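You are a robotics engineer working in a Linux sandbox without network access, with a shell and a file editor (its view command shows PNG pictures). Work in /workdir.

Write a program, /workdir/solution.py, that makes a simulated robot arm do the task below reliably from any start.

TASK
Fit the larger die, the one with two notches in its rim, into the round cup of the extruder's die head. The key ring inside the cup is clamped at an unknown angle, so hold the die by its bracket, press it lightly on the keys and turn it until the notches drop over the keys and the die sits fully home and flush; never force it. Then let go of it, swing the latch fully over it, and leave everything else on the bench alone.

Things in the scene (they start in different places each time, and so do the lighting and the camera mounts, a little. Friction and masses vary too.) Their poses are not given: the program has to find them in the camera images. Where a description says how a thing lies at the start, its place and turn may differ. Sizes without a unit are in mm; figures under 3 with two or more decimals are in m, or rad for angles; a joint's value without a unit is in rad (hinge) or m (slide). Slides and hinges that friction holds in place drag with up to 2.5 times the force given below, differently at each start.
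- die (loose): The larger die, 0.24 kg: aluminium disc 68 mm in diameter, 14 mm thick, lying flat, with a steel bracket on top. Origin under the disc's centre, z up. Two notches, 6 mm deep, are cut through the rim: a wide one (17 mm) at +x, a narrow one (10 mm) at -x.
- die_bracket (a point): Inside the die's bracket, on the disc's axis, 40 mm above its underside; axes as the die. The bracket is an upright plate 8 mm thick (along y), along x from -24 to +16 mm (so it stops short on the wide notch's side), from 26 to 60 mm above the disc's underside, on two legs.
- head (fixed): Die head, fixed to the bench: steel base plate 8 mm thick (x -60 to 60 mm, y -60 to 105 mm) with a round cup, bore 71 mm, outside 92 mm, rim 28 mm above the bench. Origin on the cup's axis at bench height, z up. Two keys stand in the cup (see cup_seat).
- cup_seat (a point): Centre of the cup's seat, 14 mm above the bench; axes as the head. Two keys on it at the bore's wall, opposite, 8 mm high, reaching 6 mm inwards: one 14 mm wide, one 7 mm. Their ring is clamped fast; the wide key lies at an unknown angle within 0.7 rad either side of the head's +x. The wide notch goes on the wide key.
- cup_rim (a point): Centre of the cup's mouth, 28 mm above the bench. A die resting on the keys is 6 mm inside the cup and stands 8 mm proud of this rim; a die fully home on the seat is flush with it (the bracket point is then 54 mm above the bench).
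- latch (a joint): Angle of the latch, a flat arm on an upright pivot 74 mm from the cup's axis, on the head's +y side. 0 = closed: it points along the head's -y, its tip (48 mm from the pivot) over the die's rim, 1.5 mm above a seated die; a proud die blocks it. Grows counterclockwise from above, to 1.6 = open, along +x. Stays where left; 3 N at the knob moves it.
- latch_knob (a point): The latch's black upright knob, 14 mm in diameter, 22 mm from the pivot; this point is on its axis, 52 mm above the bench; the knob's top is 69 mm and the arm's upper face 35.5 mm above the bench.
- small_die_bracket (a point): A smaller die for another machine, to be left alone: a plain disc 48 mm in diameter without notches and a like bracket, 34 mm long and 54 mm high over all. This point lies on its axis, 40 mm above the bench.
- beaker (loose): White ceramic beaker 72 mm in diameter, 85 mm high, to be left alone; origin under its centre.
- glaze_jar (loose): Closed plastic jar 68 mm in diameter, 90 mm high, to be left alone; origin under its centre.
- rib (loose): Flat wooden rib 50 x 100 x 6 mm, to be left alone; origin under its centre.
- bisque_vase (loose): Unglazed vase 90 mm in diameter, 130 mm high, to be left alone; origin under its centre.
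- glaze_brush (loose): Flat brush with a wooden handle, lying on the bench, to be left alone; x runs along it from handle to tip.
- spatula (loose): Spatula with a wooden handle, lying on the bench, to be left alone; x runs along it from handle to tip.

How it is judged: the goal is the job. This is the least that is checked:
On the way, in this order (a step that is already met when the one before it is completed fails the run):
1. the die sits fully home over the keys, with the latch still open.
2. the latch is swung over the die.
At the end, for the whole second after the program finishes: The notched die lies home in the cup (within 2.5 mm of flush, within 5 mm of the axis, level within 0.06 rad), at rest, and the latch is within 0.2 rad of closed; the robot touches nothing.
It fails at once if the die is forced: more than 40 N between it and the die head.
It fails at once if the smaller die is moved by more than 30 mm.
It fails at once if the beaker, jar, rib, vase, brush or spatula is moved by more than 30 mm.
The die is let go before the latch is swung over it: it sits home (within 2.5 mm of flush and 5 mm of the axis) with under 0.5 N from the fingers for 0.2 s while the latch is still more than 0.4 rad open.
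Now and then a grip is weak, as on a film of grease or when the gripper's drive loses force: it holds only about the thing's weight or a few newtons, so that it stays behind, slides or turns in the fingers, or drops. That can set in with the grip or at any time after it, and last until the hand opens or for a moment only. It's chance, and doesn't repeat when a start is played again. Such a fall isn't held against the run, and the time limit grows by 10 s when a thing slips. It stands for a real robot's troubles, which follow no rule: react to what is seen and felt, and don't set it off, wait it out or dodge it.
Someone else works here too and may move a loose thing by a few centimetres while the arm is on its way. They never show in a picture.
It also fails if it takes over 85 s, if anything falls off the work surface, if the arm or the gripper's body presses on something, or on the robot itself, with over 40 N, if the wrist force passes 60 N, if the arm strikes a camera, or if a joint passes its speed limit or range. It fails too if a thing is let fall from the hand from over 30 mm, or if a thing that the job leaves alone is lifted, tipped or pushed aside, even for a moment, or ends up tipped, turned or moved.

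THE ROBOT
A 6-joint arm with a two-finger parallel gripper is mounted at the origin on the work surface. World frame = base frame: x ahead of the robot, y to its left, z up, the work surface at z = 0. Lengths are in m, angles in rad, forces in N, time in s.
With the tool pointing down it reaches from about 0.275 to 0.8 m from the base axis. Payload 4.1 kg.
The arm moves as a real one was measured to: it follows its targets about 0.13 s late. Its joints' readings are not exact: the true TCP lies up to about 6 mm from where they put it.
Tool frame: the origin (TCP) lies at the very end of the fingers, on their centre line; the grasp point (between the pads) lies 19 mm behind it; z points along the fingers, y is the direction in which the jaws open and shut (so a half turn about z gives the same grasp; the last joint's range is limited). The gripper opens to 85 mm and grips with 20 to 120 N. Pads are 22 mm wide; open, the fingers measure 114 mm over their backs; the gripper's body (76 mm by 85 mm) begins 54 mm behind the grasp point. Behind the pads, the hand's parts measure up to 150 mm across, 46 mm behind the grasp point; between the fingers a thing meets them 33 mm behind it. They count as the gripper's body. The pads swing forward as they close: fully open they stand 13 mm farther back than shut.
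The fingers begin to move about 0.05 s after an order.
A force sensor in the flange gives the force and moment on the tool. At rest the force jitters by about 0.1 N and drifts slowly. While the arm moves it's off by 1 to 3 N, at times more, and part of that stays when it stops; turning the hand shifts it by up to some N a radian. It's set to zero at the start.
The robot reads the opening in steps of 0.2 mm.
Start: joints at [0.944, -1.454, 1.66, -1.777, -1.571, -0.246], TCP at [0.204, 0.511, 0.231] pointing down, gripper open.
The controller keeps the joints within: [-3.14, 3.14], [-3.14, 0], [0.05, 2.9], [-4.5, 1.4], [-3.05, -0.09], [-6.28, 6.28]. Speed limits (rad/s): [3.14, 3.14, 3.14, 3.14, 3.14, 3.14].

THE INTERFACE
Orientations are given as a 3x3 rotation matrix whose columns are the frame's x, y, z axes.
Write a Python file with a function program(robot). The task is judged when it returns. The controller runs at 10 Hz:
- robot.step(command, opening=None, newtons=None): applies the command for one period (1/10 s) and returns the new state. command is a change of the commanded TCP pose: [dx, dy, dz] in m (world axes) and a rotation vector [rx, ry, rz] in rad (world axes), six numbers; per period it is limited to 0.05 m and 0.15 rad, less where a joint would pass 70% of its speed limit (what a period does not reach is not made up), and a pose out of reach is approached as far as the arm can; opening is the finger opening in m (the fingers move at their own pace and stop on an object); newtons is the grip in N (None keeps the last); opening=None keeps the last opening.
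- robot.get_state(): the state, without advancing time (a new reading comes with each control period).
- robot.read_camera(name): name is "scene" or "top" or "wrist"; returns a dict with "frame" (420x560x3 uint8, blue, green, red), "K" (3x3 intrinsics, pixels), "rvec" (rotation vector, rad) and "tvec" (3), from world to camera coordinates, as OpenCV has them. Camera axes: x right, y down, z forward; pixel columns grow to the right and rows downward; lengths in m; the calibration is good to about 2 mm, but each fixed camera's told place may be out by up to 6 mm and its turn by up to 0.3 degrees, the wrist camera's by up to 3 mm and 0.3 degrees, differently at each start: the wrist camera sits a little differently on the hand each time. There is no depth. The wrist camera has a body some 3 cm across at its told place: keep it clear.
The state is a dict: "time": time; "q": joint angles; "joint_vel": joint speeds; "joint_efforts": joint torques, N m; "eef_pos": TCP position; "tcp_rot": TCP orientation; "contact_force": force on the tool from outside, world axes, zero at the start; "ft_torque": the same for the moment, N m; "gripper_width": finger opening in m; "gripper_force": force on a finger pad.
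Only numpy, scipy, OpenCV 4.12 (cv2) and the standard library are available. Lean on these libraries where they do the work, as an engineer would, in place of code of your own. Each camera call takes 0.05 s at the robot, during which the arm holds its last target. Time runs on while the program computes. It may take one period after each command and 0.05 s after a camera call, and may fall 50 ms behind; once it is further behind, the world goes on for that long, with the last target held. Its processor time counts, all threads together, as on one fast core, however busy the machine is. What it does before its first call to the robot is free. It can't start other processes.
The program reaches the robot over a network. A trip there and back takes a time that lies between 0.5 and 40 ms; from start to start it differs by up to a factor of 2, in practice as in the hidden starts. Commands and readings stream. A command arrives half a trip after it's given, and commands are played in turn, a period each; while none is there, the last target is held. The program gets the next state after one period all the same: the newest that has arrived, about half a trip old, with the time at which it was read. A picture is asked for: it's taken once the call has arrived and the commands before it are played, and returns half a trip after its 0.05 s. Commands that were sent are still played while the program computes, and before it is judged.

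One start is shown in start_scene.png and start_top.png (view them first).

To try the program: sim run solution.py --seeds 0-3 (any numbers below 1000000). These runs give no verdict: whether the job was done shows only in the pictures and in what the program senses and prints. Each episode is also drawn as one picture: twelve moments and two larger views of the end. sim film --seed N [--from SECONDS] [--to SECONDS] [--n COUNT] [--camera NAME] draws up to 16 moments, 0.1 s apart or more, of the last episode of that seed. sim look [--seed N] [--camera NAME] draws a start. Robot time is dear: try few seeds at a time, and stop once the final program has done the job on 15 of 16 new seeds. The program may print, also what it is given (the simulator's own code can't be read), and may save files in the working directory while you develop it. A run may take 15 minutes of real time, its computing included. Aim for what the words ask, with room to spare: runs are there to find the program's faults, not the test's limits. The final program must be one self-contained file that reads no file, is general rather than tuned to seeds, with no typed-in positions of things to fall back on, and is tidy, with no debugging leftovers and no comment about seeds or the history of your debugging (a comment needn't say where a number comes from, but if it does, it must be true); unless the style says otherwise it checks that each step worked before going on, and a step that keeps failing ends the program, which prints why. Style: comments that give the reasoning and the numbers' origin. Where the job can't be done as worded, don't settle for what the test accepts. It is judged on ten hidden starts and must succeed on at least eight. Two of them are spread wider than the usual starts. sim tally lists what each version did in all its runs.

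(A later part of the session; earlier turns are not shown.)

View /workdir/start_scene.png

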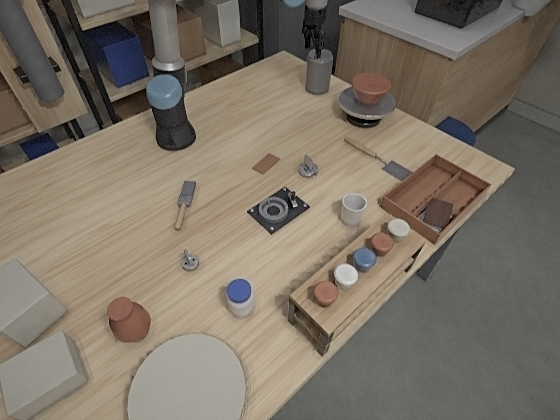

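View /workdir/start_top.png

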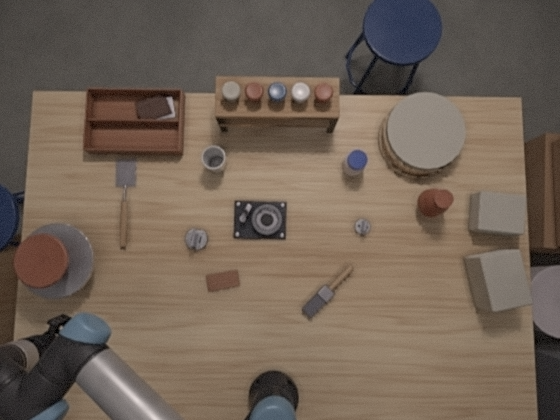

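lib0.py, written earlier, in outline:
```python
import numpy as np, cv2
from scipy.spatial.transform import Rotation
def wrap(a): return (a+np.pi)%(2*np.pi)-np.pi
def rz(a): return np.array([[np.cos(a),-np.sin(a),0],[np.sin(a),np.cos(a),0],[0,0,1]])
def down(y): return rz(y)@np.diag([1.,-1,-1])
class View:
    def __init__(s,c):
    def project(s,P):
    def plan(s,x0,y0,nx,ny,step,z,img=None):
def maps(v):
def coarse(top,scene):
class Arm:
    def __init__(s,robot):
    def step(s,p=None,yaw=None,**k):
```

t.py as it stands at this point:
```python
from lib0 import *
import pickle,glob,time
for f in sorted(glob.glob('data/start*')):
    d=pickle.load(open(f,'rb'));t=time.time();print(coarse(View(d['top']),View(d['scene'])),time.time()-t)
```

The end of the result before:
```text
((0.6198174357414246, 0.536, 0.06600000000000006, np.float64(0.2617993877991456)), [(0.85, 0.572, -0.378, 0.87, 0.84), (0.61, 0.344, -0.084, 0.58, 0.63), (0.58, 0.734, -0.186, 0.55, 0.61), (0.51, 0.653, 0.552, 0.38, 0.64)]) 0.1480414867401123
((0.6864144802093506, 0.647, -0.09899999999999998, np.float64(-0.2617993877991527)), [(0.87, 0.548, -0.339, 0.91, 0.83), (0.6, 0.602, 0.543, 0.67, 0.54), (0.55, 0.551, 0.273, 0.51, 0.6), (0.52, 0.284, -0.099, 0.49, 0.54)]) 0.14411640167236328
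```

```bash
cd /workdir; sim run ex1.py --seeds 0-2; cat > show.py <<'E'
import pickle,glob,cv2,numpy as np,sys
fs=sorted(glob.glob('data/ex1*'))
rows=[]
for f in fs:
    D=pickle.load(open(f,'rb'));im=[s[1]['frame'] for s in D['shots']]
    rows+=[np.hstack(im[:3]),np.hstack(im[3:])]
cv2.imwrite('m.png',np.vstack(rows[:4]));cv2.imwrite('m2.png',np.vstack(rows[4:]))
E
python3 show.py
```

View /workdir/m.png

View /workdir/m2.png

```text
seed 0: ran (16.27 s, 0.13 s of it while the program computed)
  peaks (forces smoothed over 0.04 s; joint_speed as a share of its limit): {'wrist_N': 1.32, 'joint_speed': 0.39}
  printed:
    (0.6864144802093506, 0.647, -0.09899999999999998, np.float64(-0.2617993877991527)) [(0.87, 0.548, -0.339, 0.91, 0.83), (0.6, 0.602, 0.543, 0.67, 0.54), (0.55, 0.551, 0.273, 0.51, 0.6), (0.52, 0.284, -0.099, 0.49, 0.54)]
    head 4.8583 [-0.02 -0.01  0.02] [ 4.07 -5.88 -0.22]
    head 5.725 [ 0.01 -0.01  0.02] [ 4.68 -6.15 -0.12]
    head 8.1917 [-0.01 -0.   -0.01] [-0.7   0.75  0.08]
    die 11.5583 [-0.    0.02 -0.02] [ 4.13 -3.99 -0.4 ]
    die 12.425 [-0.02  0.01  0.02] [ 3.84 -3.65  0.02]
    die 14.8917 [-0.01  0.01 -0.01] [-2.67  0.38 -0.44]
seed 1: ran (16.64 s, 0.14 s of it while the program computed)
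  peaks (forces smoothed over 0.04 s; joint_speed as a share of its limit): {'wrist_N': 1.32, 'joint_speed': 0.38}
  printed:
    (0.6198174357414246, 0.536, 0.06600000000000006, np.float64(0.2617993877991456)) [(0.85, 0.572, -0.378, 0.87, 0.84), (0.61, 0.344, -0.084, 0.58, 0.63), (0.58, 0.734, -0.186, 0.55, 0.61), (0.51, 0.653, 0.552, 0.38, 0.64)]
    head 3.8667 [-0.01  0.    0.03] [-3.36  0.43 -0.69]
    head 4.725 [0.01 0.02 0.02] [-3.11 -0.41  0.09]
    head 7.1917 [-0.02  0.   -0.02] [1.66 2.55 0.17]
    die 11.95 [-0.01  0.02 -0.01] [-4.33 -0.08 -0.49]
    die 12.8167 [-0.01  0.02  0.02] [-4.44  0.67  0.79]
    die 15.275 [-0.01  0.01 -0.  ] [ 0.64  1.23 -0.07]
seed 2: ran (15.96 s, 0.13 s of it while the program computed)
  peaks (forces smoothed over 0.04 s; joint_speed as a share of its limit): {'wrist_N': 1.32, 'joint_speed': 0.38}; upsets: ['die was moved 19 mm at 10.4 s']
  printed:
    (0.7435992360115051, 0.452, -0.12899999999999995, np.float64(-0.2617993877991527)) [(0.9, 0.53, -0.39, 0.89, 0.91), (0.61, 0.68, 0.534, 0.6, 0.61), (0.56, 0.299, -0.165, 0.56, 0.57), (0.49, 0.542, 0.297, 0.59, 0.39)]
    head 4.55 [-0.01 -0.01  0.03] [-0.59 -0.56  0.93]
    head 5.4167 [ 0.02 -0.01  0.02] [-2.18 -0.96  0.68]
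    head 7.8833 [-0.   -0.   -0.01] [-0.28 -0.22 -0.52]
    die 11.25 [-0.02  0.03 -0.03] [-1.39 -0.76  0.06]
    die 12.1167 [0.   0.01 0.03] [-0.88 -1.24  0.29]
    die 14.5833 [ 0.    0.01 -0.02] [ 0.04  0.75 -0.15]
seed 0 drawn, picture: /workdir/pics/film_5_0.png
seed 1 drawn, picture: /workdir/pics/film_5_1.png
seed 2 drawn, picture: /workdir/pics/film_5_2.png
3 run
```

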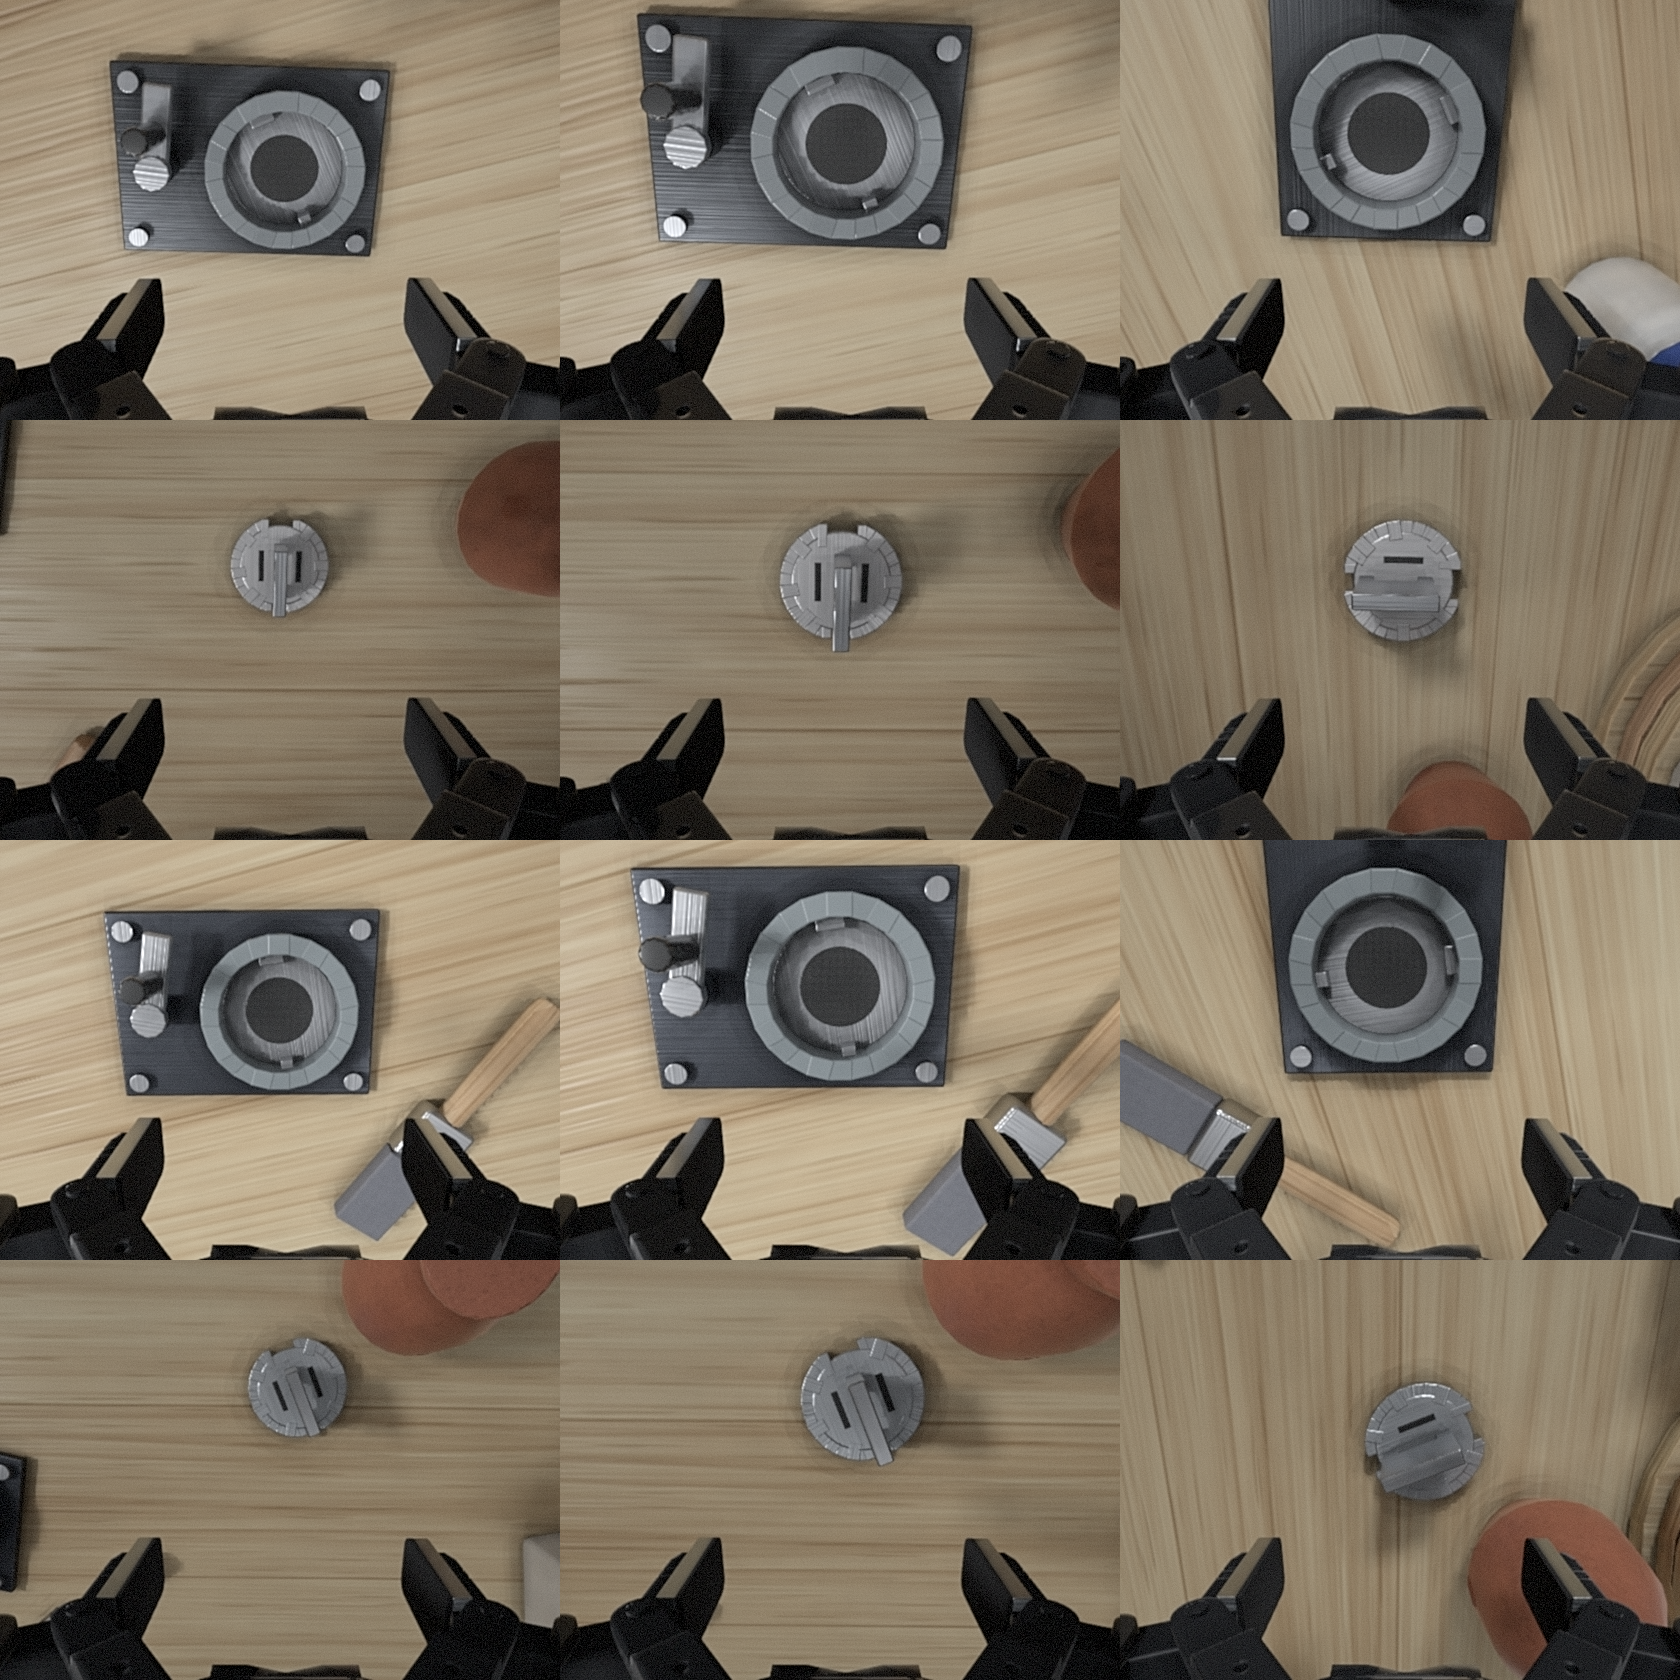

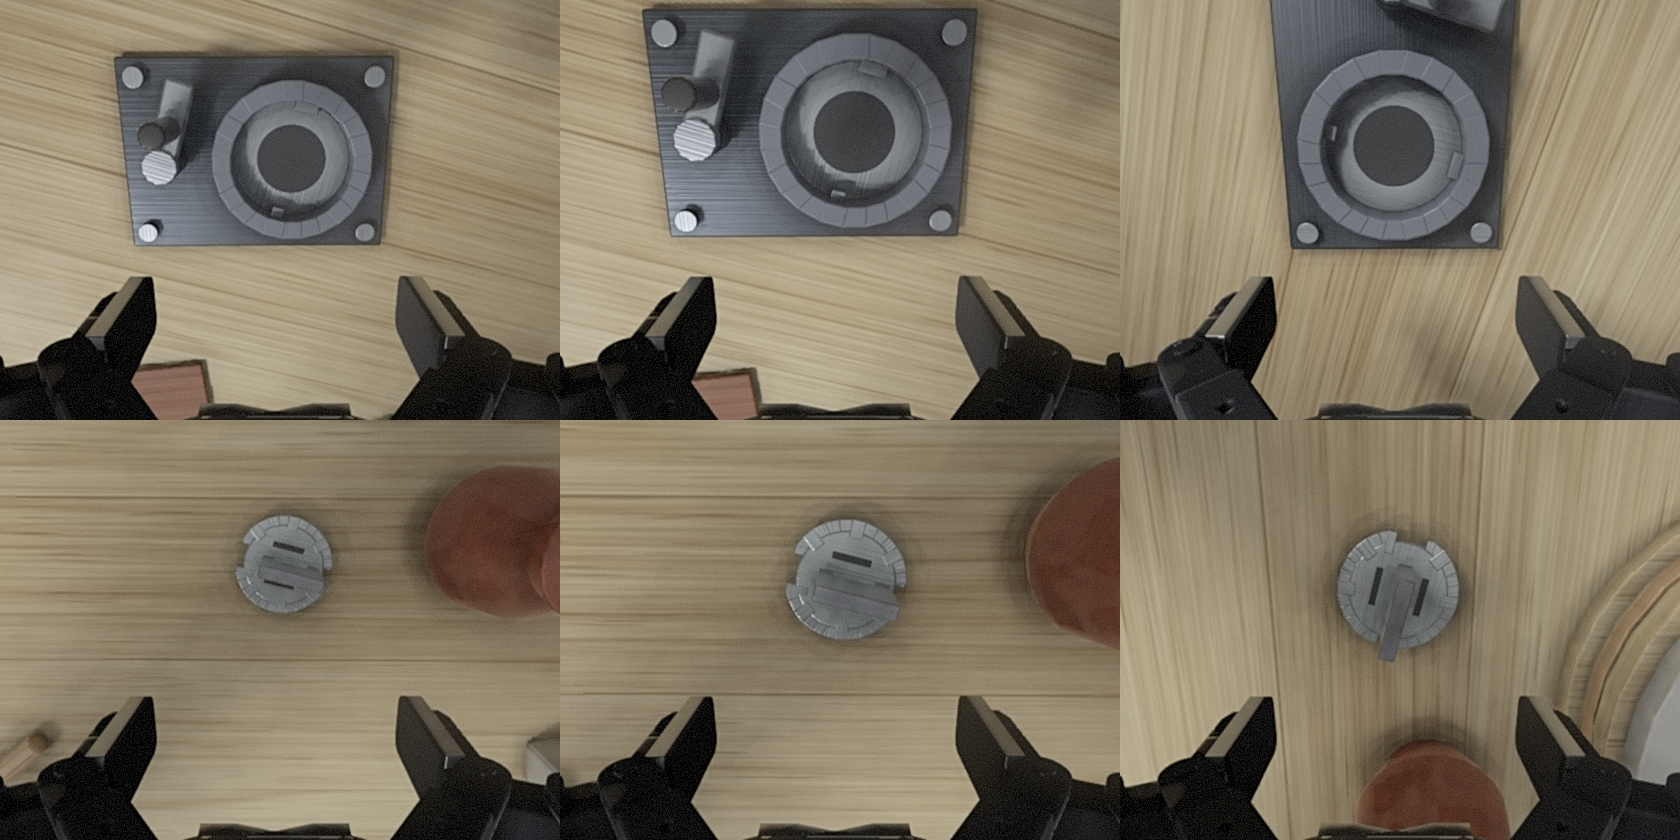

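```bash
cd /workdir; cat > t.py <<'E'
from lib0 import *
import pickle,glob,time
rows=[]
for f in sorted(glob.glob('data/ex1*')):
    D=pickle.load(open(f,'rb'));h=D['h'];c=D['c'][0];r=[]
    for i in (1,2): r.append(View(D['shots'][i][1]).plan(h[1]-.06,h[2]-.06,480,480,.00025,.022)[::-1])
    for i in (4,5): r.append(View(D['shots'][i][1]).plan(c[1]-.06,c[2]-.06,480,480,.00025,.014)[::-1])
    rows.append(np.hstack(r))
cv2.imwrite('m.png',np.vstack(rows))
L=D['log']
for p,y,s in L[:45]: print(round(s['time'],3),p.round(4),(1000*(s['eef_pos']-p)).round(1),s['contact_force'].round(2),s['ft_torque'].round(3))
E
python3 t.py
```

View /workdir/m.png

```text
0.367 [0.2056 0.5088 0.2312] [-1.1  1.6  0.1] [ 0.01  0.15 -0.23] [ 0.014  0.019 -0.008]
0.467 [0.2091 0.5036 0.2308] [-3.6  5.2  0.4] [-0.13  1.14  0.46] [ 0.054  0.038 -0.004]
0.567 [0.2147 0.4953 0.2302] [-6.3  9.3  0.6] [0.39 1.18 0.77] [0.06  0.031 0.005]
0.667 [0.2223 0.4842 0.2294] [-8.9 13.1  0.9] [-0.34  1.34 -0.69] [0.052 0.038 0.006]
0.767 [0.2316 0.4705 0.2285] [-11.2  16.7   1.2] [ 0.1   1.57 -0.23] [0.051 0.032 0.01 ]
0.867 [0.2425 0.4545 0.2274] [-13.3  19.9   1.4] [-0.77  1.11 -0.57] [0.047 0.028 0.01 ]
0.967 [0.2547 0.4364 0.2261] [-15.1  22.7   1.6] [-0.15  0.83  0.04] [0.047 0.023 0.008]
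1.067 [0.2681 0.4166 0.2247] [-16.7  25.2   1.8] [-1.21  0.33 -0.18] [0.031 0.03  0.005]
1.167 [0.2826 0.3953 0.2232] [-18.1  27.4   2. ] [-1.38  0.33 -0.66] [0.038 0.022 0.006]
1.267 [0.2979 0.3728 0.2216] [-19.2  29.2   2.1] [-0.84  0.65  0.29] [0.02  0.026 0.013]
1.367 [0.3138 0.3493 0.22  ] [-20.1  30.6   2.2] [-0.42  0.76  1.24] [0.025 0.013 0.012]
1.467 [0.3302 0.3252 0.2183] [-20.8  31.7   2.3] [-0.44  0.68 -0.82] [0.011 0.015 0.006]
1.567 [0.3468 0.3006 0.2165] [-21.2  32.4   2.3] [-1.47  0.48 -0.71] [0.005 0.016 0.009]
1.667 [0.3636 0.276  0.2148] [-21.4  32.8   2.3] [-2.49  0.81 -0.45] [0.    0.023 0.006]
1.767 [0.3802 0.2514 0.2131] [-21.4  32.8   2.3] [-2.43  0.4  -0.26] [-0.007  0.019  0.01 ]
1.867 [0.3966 0.2273 0.2114] [-21.2  32.4   2.3] [-1.8   0.1   2.13] [-0.002 -0.001  0.005]
1.967 [0.4125 0.2038 0.2097] [-20.7  31.7   2.2] [-2.    1.42  0.43] [-0.005  0.006  0.013]
2.067 [0.4278 0.1813 0.2081] [-20.   30.6   2.1] [-2.51 -0.47 -0.42] [-0.023  0.011 -0.015]
2.167 [0.4423 0.16   0.2066] [-19.1  29.1   2.1] [-1.76  0.34 -1.11] [-0.025  0.008  0.009]
2.267 [0.4557 0.1402 0.2052] [-17.9  27.3   1.9] [-1.84 -0.52  0.49] [-0.023  0.004  0.004]
2.367 [0.4679 0.1221 0.204 ] [-16.5  25.    1.8] [-2.18 -0.09  0.11] [-0.031 -0.006  0.008]
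2.467 [0.4788 0.1061 0.2028] [-14.8  22.5   1.6] [-2.81 -1.07 -0.18] [-0.04  -0.006 -0.008]
2.567 [0.4881 0.0924 0.2019] [-12.9  19.5   1.4] [-2.49 -0.33 -0.85] [-0.037 -0.01  -0.005]
2.667 [0.4957 0.0812 0.2011] [-10.8  16.2   1.1] [-3.03 -0.42  0.66] [-0.048 -0.007 -0.005]
2.767 [0.5013 0.073  0.2005] [-8.3 12.5  0.9] [-3.6  -0.25  0.53] [-0.057 -0.019  0.004]
2.867 [0.5048 0.0678 0.2001] [-5.7  8.5  0.6] [-2.94 -0.06  0.15] [-0.054 -0.031  0.001]
2.967 [0.506 0.066 0.2  ] [-2.8  4.1  0.3] [-3.62 -0.37  0.36] [-0.059 -0.024 -0.003]
3.067 [0.5061 0.0652 0.1917] [-0.7  1.8  7.6] [-3.41  0.01  1.32] [-0.031 -0.026  0.001]
3.167 [0.5064 0.0633 0.1718] [-0.1  2.2 20.7] [-3.28 -0.24  1.66] [-0.003  0.008 -0.006]
3.267 [0.5067 0.061  0.1482] [ 0.1  2.7 28.6] [-3.62 -0.07  0.97] [ 0.009  0.004 -0.01 ]
3.367 [0.5069 0.059  0.1283] [ 0.1  2.6 27.2] [-3.86  0.19 -0.17] [0.001 0.008 0.007]
3.467 [0.507  0.0582 0.12  ] [-0.1  1.5 15.9] [-2.95 -0.27 -0.85] [-0.015  0.018 -0.003]
3.567 [0.507  0.0582 0.12  ] [-0.2  0.5  4.4] [-3.44 -0.41 -1.48] [-0.017  0.012 -0.003]
3.667 [0.507  0.0582 0.12  ] [-0.1  0.1  0.9] [-3.37 -0.16 -0.3 ] [-0.005  0.012 -0.016]
3.767 [0.507  0.0582 0.12  ] [-0.1  0.   0.2] [-3.33  0.37 -0.81] [0.002 0.033 0.014]
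3.867 [0.507  0.0582 0.12  ] [-0.  0.  0.] [-3.36  0.43 -0.69] [-0.001  0.026  0.002]
4.025 [0.504  0.0574 0.1145] [2.8 0.7 5. ] [-3.84  0.25  0.07] [ 0.01  -0.012  0.   ]
4.125 [0.4974 0.0556 0.1025] [ 7.2  1.8 12.7] [-2.64 -0.6   0.95] [ 0.013 -0.045 -0.005]
4.225 [0.4907 0.0539 0.0905] [ 8.6  2.2 15.2] [-2.58 -0.38 -0.08] [ 0.005  0.001 -0.008]
4.325 [0.4877 0.0531 0.085 ] [5.5 1.5 9.7] [-3.88 -0.17 -0.47] [-0.011  0.069  0.001]
4.425 [0.4877 0.0531 0.085 ] [1.5 0.4 2.7] [-3.6  -1.39 -0.33] [-0.022  0.066 -0.017]
4.525 [0.4877 0.0531 0.085 ] [0.3 0.1 0.6] [-2.68 -0.48 -0.33] [-0.005  0.039 -0.015]
4.625 [0.4877 0.0531 0.085 ] [0.  0.  0.1] [-2.99 -0.56  0.07] [-0.008  0.017 -0.012]
4.725 [0.4877 0.0531 0.085 ] [0. 0. 0.] [-3.11 -0.41  0.09] [-0.004  0.014 -0.001]
4.892 [0.4881 0.0528 0.085 ] [-0.4  0.2  0. ] [-3.15 -0.29  0.3 ] [ 0.002  0.015 -0.012]
```

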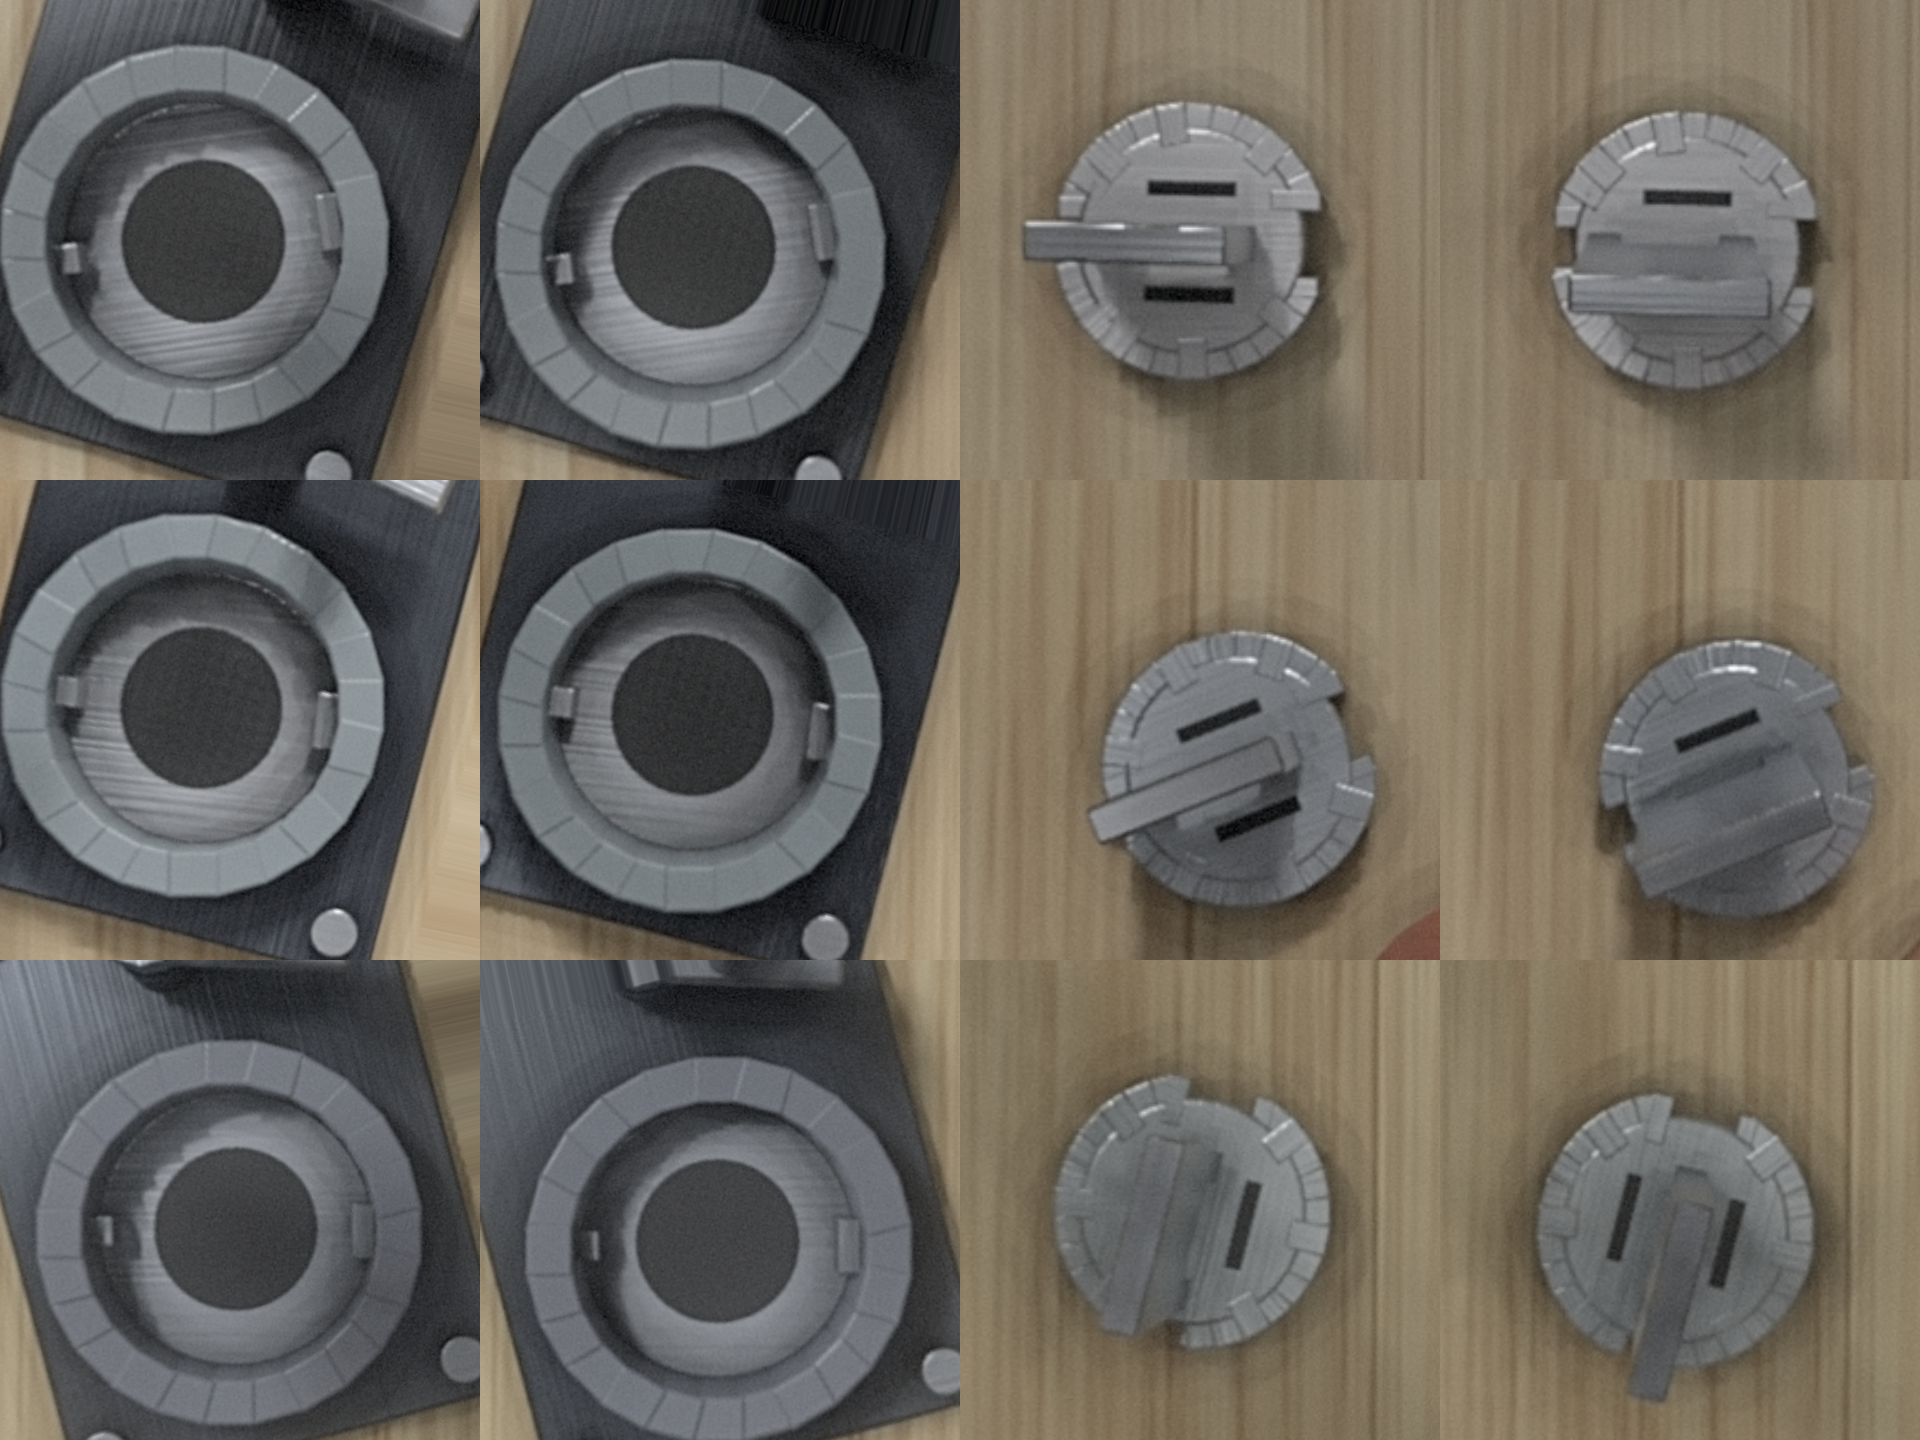

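```bash
cd /workdir; cat > vis.py <<'E'
import cv2
import numpy as np
from scipy.ndimage import map_coordinates
from scipy.optimize import least_squares
from scipy.spatial.transform import Rotation

MM = 0.001

def wrap(angle):
    return (angle + np.pi) % (2 * np.pi) - np.pi

def heading(angle):
    return np.array([np.cos(angle), np.sin(angle), 0.0])

def rot_z(angle):
    c, s = np.cos(angle), np.sin(angle)
    return np.array([[c, -s, 0.0], [s, c, 0.0], [0.0, 0.0, 1.0]])

def line(a, b, z, spacing=1.5):
    a, b = np.array([*a, z], float), np.array([*b, z], float)
    length = np.linalg.norm(b - a)
    n = max(2, round(length / spacing))
    points = a + np.outer((np.arange(n) + 0.5) / n, b - a)
    return np.stack([points * MM, np.tile((b - a) / length, (n, 1))], 1)

def box(x0, x1, y0, y1, z, spacing=1.5):
    c = [(x0, y0), (x1, y0), (x1, y1), (x0, y1)]
    return np.vstack([line(c[i - 1], c[i], z, spacing) for i in range(4)])

def circle(radius, z, x=0.0, spacing=2.5):
    a = np.linspace(0, 2 * np.pi, round(2 * np.pi * radius / spacing), endpoint=False)
    points = np.stack([x + radius * np.cos(a), radius * np.sin(a), 0 * a + z], 1)
    return np.stack([points * MM, np.stack([-np.sin(a), np.cos(a), 0 * a], 1)], 1)

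def notch(side, width, inner, outer, z):
    h = width / 2
    return np.vstack([line((side * inner, -h), (side * inner, h), z, 1.0)]
                     + [line((side * inner, y), (side * outer, y), z, 0.7) for y in (-h, h)])

def die_rim():
    rim = circle(34, 14)
    x, y = rim[:, 0, 0], abs(rim[:, 0, 1])
    return rim[y > np.where(x > 0, 9.5, 6) * MM]

CUP = np.vstack([circle(46.2, 28), circle(35.6, 28), circle(20, 14, spacing=1.5)])
PLATE = box(-60, 60, -60, 105, 8, spacing=5)
HEAD = np.vstack([CUP, PLATE])
KEYS = np.vstack([notch(1, 14, 29.5, 34.5, 22), notch(-1, 7, 29.5, 34.5, 22)])
SLOTS = np.vstack([box(-11, 11, y - 1.75, y + 1.75, 14) for y in (-13, 13)])
NOTCHES = np.vstack([notch(1, 17, 28, 32.5, 14), notch(-1, 10, 28, 33, 14)])
BRACKET = box(-24, 16, -4, 4, 60)
DIE = np.vstack([die_rim(), NOTCHES, SLOTS, BRACKET])

def rotation(pose):
    return Rotation.from_euler("ZYX", pose[3:]).as_matrix()

def placed(model, pose):
    out = model @ rotation(pose).T
    out[:, 0] += pose[:3]
    return out

class View:
    def __init__(self, shot, shift=np.zeros(3)):
        self.K = np.array(shot["K"], float)
        self.R = cv2.Rodrigues(np.array(shot["rvec"], float))[0]
        self.eye = -self.R.T @ np.ravel(shot["tvec"]) + shift
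        image = cv2.GaussianBlur(shot["frame"].astype(np.float32), (0, 0), 0.8) + 12
        self.light = np.log(image.mean(2))
        self.warmth = np.log(image[..., 2] / image[..., 0])

    def project(self, points):
        p = (points - self.eye) @ (self.K @ self.R).T
        return p[..., :2] / p[..., 2:]

    def plan(self, image, xs, ys, z):
        x, y = np.meshgrid(xs, ys)
        uv = self.project(np.stack([x, y, 0 * x + z], -1)).astype(np.float32)
        return cv2.remap(image, uv, None, cv2.INTER_LINEAR, borderMode=cv2.BORDER_REPLICATE)

    def across(self, edges, reach):
        uv = self.project(edges[:, 0])
        along = self.project(edges[:, 0] + MM * edges[:, 1]) - uv
        normal = along[:, ::-1] * [1, -1] / np.linalg.norm(along, axis=1, keepdims=True)
        steps = np.arange(-reach - 0.5, reach + 0.75, 0.5)
        at = (uv[:, None] + steps[:, None] * normal[:, None]).astype(np.float32)
        slopes = []
        for image in (self.light, self.warmth):
            profile = cv2.remap(image, at, None, cv2.INTER_LINEAR, borderMode=cv2.BORDER_REPLICATE)
            slopes.append(profile[:, 2:] - profile[:, :-2])
        return uv, normal, steps[1:-1], np.hypot(slopes[0], 1.5 * slopes[1])

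    def support(self, edges, reach=1):
        strength = self.across(edges, reach)[3].max(1)
        return np.mean(strength / (strength + 0.06))

def fit(view, model, pose, free=(0, 1, 2, 3), reaches=(8, 4, 2, 2)):
    pose, free = np.array(pose, float), list(free)
    for reach in reaches:
        uv, normal, steps, strength = view.across(placed(model, pose), reach)
        weighted = strength * np.exp(-0.5 * (steps / reach) ** 2)
        best = np.clip(weighted.argmax(1), 1, len(steps) - 2)
        left, peak, right = (strength[np.arange(len(best)), best + i] for i in (-1, 0, 1))
        bend = np.maximum(2 * peak - left - right, 1e-6)
        offset = steps[best] + 0.5 * np.clip(0.5 * (right - left) / bend, -1, 1)
        found = uv + offset[:, None] * normal
        weight = peak / (peak + 0.06)

        def misfit(values):
            pose[free] = values
            points = model[:, 0] @ rotation(pose).T + pose[:3]
            return np.sum((view.project(points) - found) * normal, 1)

        result = least_squares(lambda v: weight * misfit(v), pose[free], loss="cauchy",
                               f_scale=reach / 6, x_scale="jac", max_nfev=8)
        error = misfit(result.x)
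    return pose, np.mean((abs(error) < 1.0) & (peak > 0.025))
E
cat > t.py <<'E'
from vis import *
import pickle,glob,time
np.set_printoptions(precision=4,suppress=True,linewidth=150)
def draw(img,v,e,col):
    for u in v.project(e[:,0]): cv2.circle(img,tuple(np.round((u*2+.5)*16).astype(int)),14,col,-1,cv2.LINE_AA,4)
rows=[]
for f in sorted(glob.glob('data/ex1*')):
    D=pickle.load(open(f,'rb'));h=D['h'];c=D['c'][0];r=[]
    for i in (0,1,2):
        t=time.time();v=View(D['shots'][i][1]);p,q=fit(v,HEAD,[h[1],h[2],0,h[3],0,0],reaches=(20,12,6,3,2))
        A=np.arange(-.8,.8,.01);s=np.array([v.support(placed(KEYS,p+[0,0,0,a,0,0]),0.5) for a in A]);k=A[s.argmax()]
        print('head',p,round(q,2),'key',k.round(2),s.max().round(2),s[abs(A-k)>.12].max().round(2),round(time.time()-t,3))
        p6,q=fit(v,HEAD,p,range(6),(2,2));print('      6dof',p6,q)
        im=cv2.resize(D['shots'][i][1]['frame'],None,fx=2,fy=2,interpolation=cv2.INTER_CUBIC);draw(im,v,placed(HEAD,p),(0,255,0));draw(im,v,placed(KEYS,p+[0,0,0,k,0,0]),(0,0,255))
        if i==1:r.append(im[:520,100:900])
    for i in (3,4,5):
        t=time.time();v=View(D['shots'][i][1])
        g=np.arange(-90,91)*MM;w=v.plan(v.warmth,c[1]+g,c[2]+g,.014);grey=np.clip((0.8-w/np.median(w))/.4,0,1)
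        rr=np.hypot(*np.meshgrid(g[45:-45],g[45:-45]));k=(rr<.034)/np.sum(rr<.034)-((rr>.035)&(rr<.044))/np.sum((rr>.035)&(rr<.044))
        _,m,_,l=cv2.minMaxLoc(cv2.filter2D(grey,-1,k));p=np.array([c[1]+g[l[0]],c[2]+g[l[1]],0,0,0,0])
        p,q=fit(v,circle(34,14),p,(0,1),(6,3))
        A=np.arange(-np.pi,np.pi,.04);M=np.vstack([SLOTS,NOTCHES,BRACKET]);s=np.array([v.support(placed(M,p+[0,0,0,a,0,0]),1.5) for a in A]);k=A[s.argmax()]
        R=[fit(v,DIE,p+[0,0,0,a,0,0],reaches=(4,3,2)) for a in (k,k+np.pi)]
        print('die',round(m,2),R[0][0],round(R[0][1],2),round(R[1][1],2),s.max().round(2),s[abs(wrap(A-k))>.3].max().round(2),round(time.time()-t,3))
        im=cv2.resize(D['shots'][i][1]['frame'],None,fx=2,fy=2,interpolation=cv2.INTER_CUBIC);draw(im,v,placed(DIE,R[0][0]),(0,255,0))
        if i>3:r.append(im[:520,350:800])
    rows.append(np.hstack(r))
cv2.imwrite('m.png',np.vstack(rows))
E
python3 t.py
```

View /workdir/m.png

```text
head [ 0.637  -0.0988  0.0035 -0.2966  0.      0.    ] 0.72 key 0.44 0.64 0.44 0.056
      6dof [ 0.6367 -0.0992  0.0039 -0.2968  0.0138 -0.021 ] 0.7841191066997518
head [ 0.6369 -0.0992  0.0033 -0.2963  0.      0.    ] 0.61 key 0.43 0.66 0.4 0.044
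      6dof [ 0.6367 -0.0996  0.0035 -0.2991  0.0096 -0.0205] 0.6377171215880894
head [ 0.6401 -0.1013  0.0046 -0.3128  0.      0.    ] 0.55 key 0.45 0.73 0.49 0.039
      6dof [ 0.64   -0.1013  0.0046 -0.3166  0.0087 -0.0023] 0.5607940446650124
die 0.95 [ 0.5458 -0.3388  0.0027 -0.0107  0.      0.    ] 0.76 0.71 0.75 0.66 0.06
die 0.93 [ 0.5458 -0.3397  0.0019 -0.0227  0.      0.    ] 0.77 0.73 0.76 0.68 0.059
die 0.94 [ 0.5494 -0.3413  0.0019 -0.0238  0.      0.    ] 0.67 0.61 0.66 0.59 0.056
head [ 0.4408 -0.1255  0.0008 -0.2543  0.      0.    ] 0.6 key 0.14 0.68 0.53 0.04
      6dof [ 0.4405 -0.1256  0.001  -0.2549  0.0236 -0.0263] 0.6550868486352357
head [ 0.4517 -0.129  -0.0015 -0.2509  0.      0.    ] 0.34 key 0.31 0.37 0.34 0.041
      6dof [ 0.4516 -0.1289 -0.0014 -0.255   0.0108 -0.0103] 0.3573200992555831
head [ 0.4448 -0.1283  0.002  -0.2321  0.      0.    ] 0.54 key 0.12 0.77 0.58 0.039
      6dof [ 0.4448 -0.1283  0.0021 -0.2321  0.0021  0.0002] 0.5384615384615384
die 0.96 [ 0.5399 -0.4021  0.0017  0.3664  0.      0.    ] 0.83 0.76 0.72 0.63 0.059
die 0.95 [ 0.54   -0.4023  0.0018  0.3678  0.      0.    ] 0.81 0.73 0.75 0.65 0.058
die 0.95 [ 0.544  -0.4045  0.0014  0.379   0.      0.    ] 0.7 0.58 0.61 0.55 0.06
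head [0.5339 0.0585 0.0018 0.261  0.     0.    ] 0.7 key -0.27 0.56 0.38 0.039
      6dof [ 0.5338  0.0582  0.0017  0.2621  0.0083 -0.0171] 0.7344913151364765
head [0.534  0.0582 0.0015 0.2639 0.     0.    ] 0.6 key -0.27 0.64 0.37 0.041
      6dof [ 0.534   0.0579  0.0016  0.2608  0.0045 -0.0172] 0.674937965260546
head [0.5313 0.0702 0.0002 0.2653 0.     0.    ] 0.35 key 0.24 0.41 0.36 0.042
      6dof [ 0.5314  0.0702  0.0002  0.2649  0.0137 -0.0006] 0.369727047146402
die 0.95 [ 0.5703 -0.3806  0.0031  1.3144  0.      0.    ] 0.79 0.66 0.67 0.6 0.056
die 0.95 [ 0.5705 -0.3809  0.0032  1.315   0.      0.    ] 0.65 0.55 0.53 0.48 0.055
die 0.93 [ 0.5708 -0.385   0.0034  1.3186  0.      0.    ] 0.82 0.73 0.64 0.56 0.058
```

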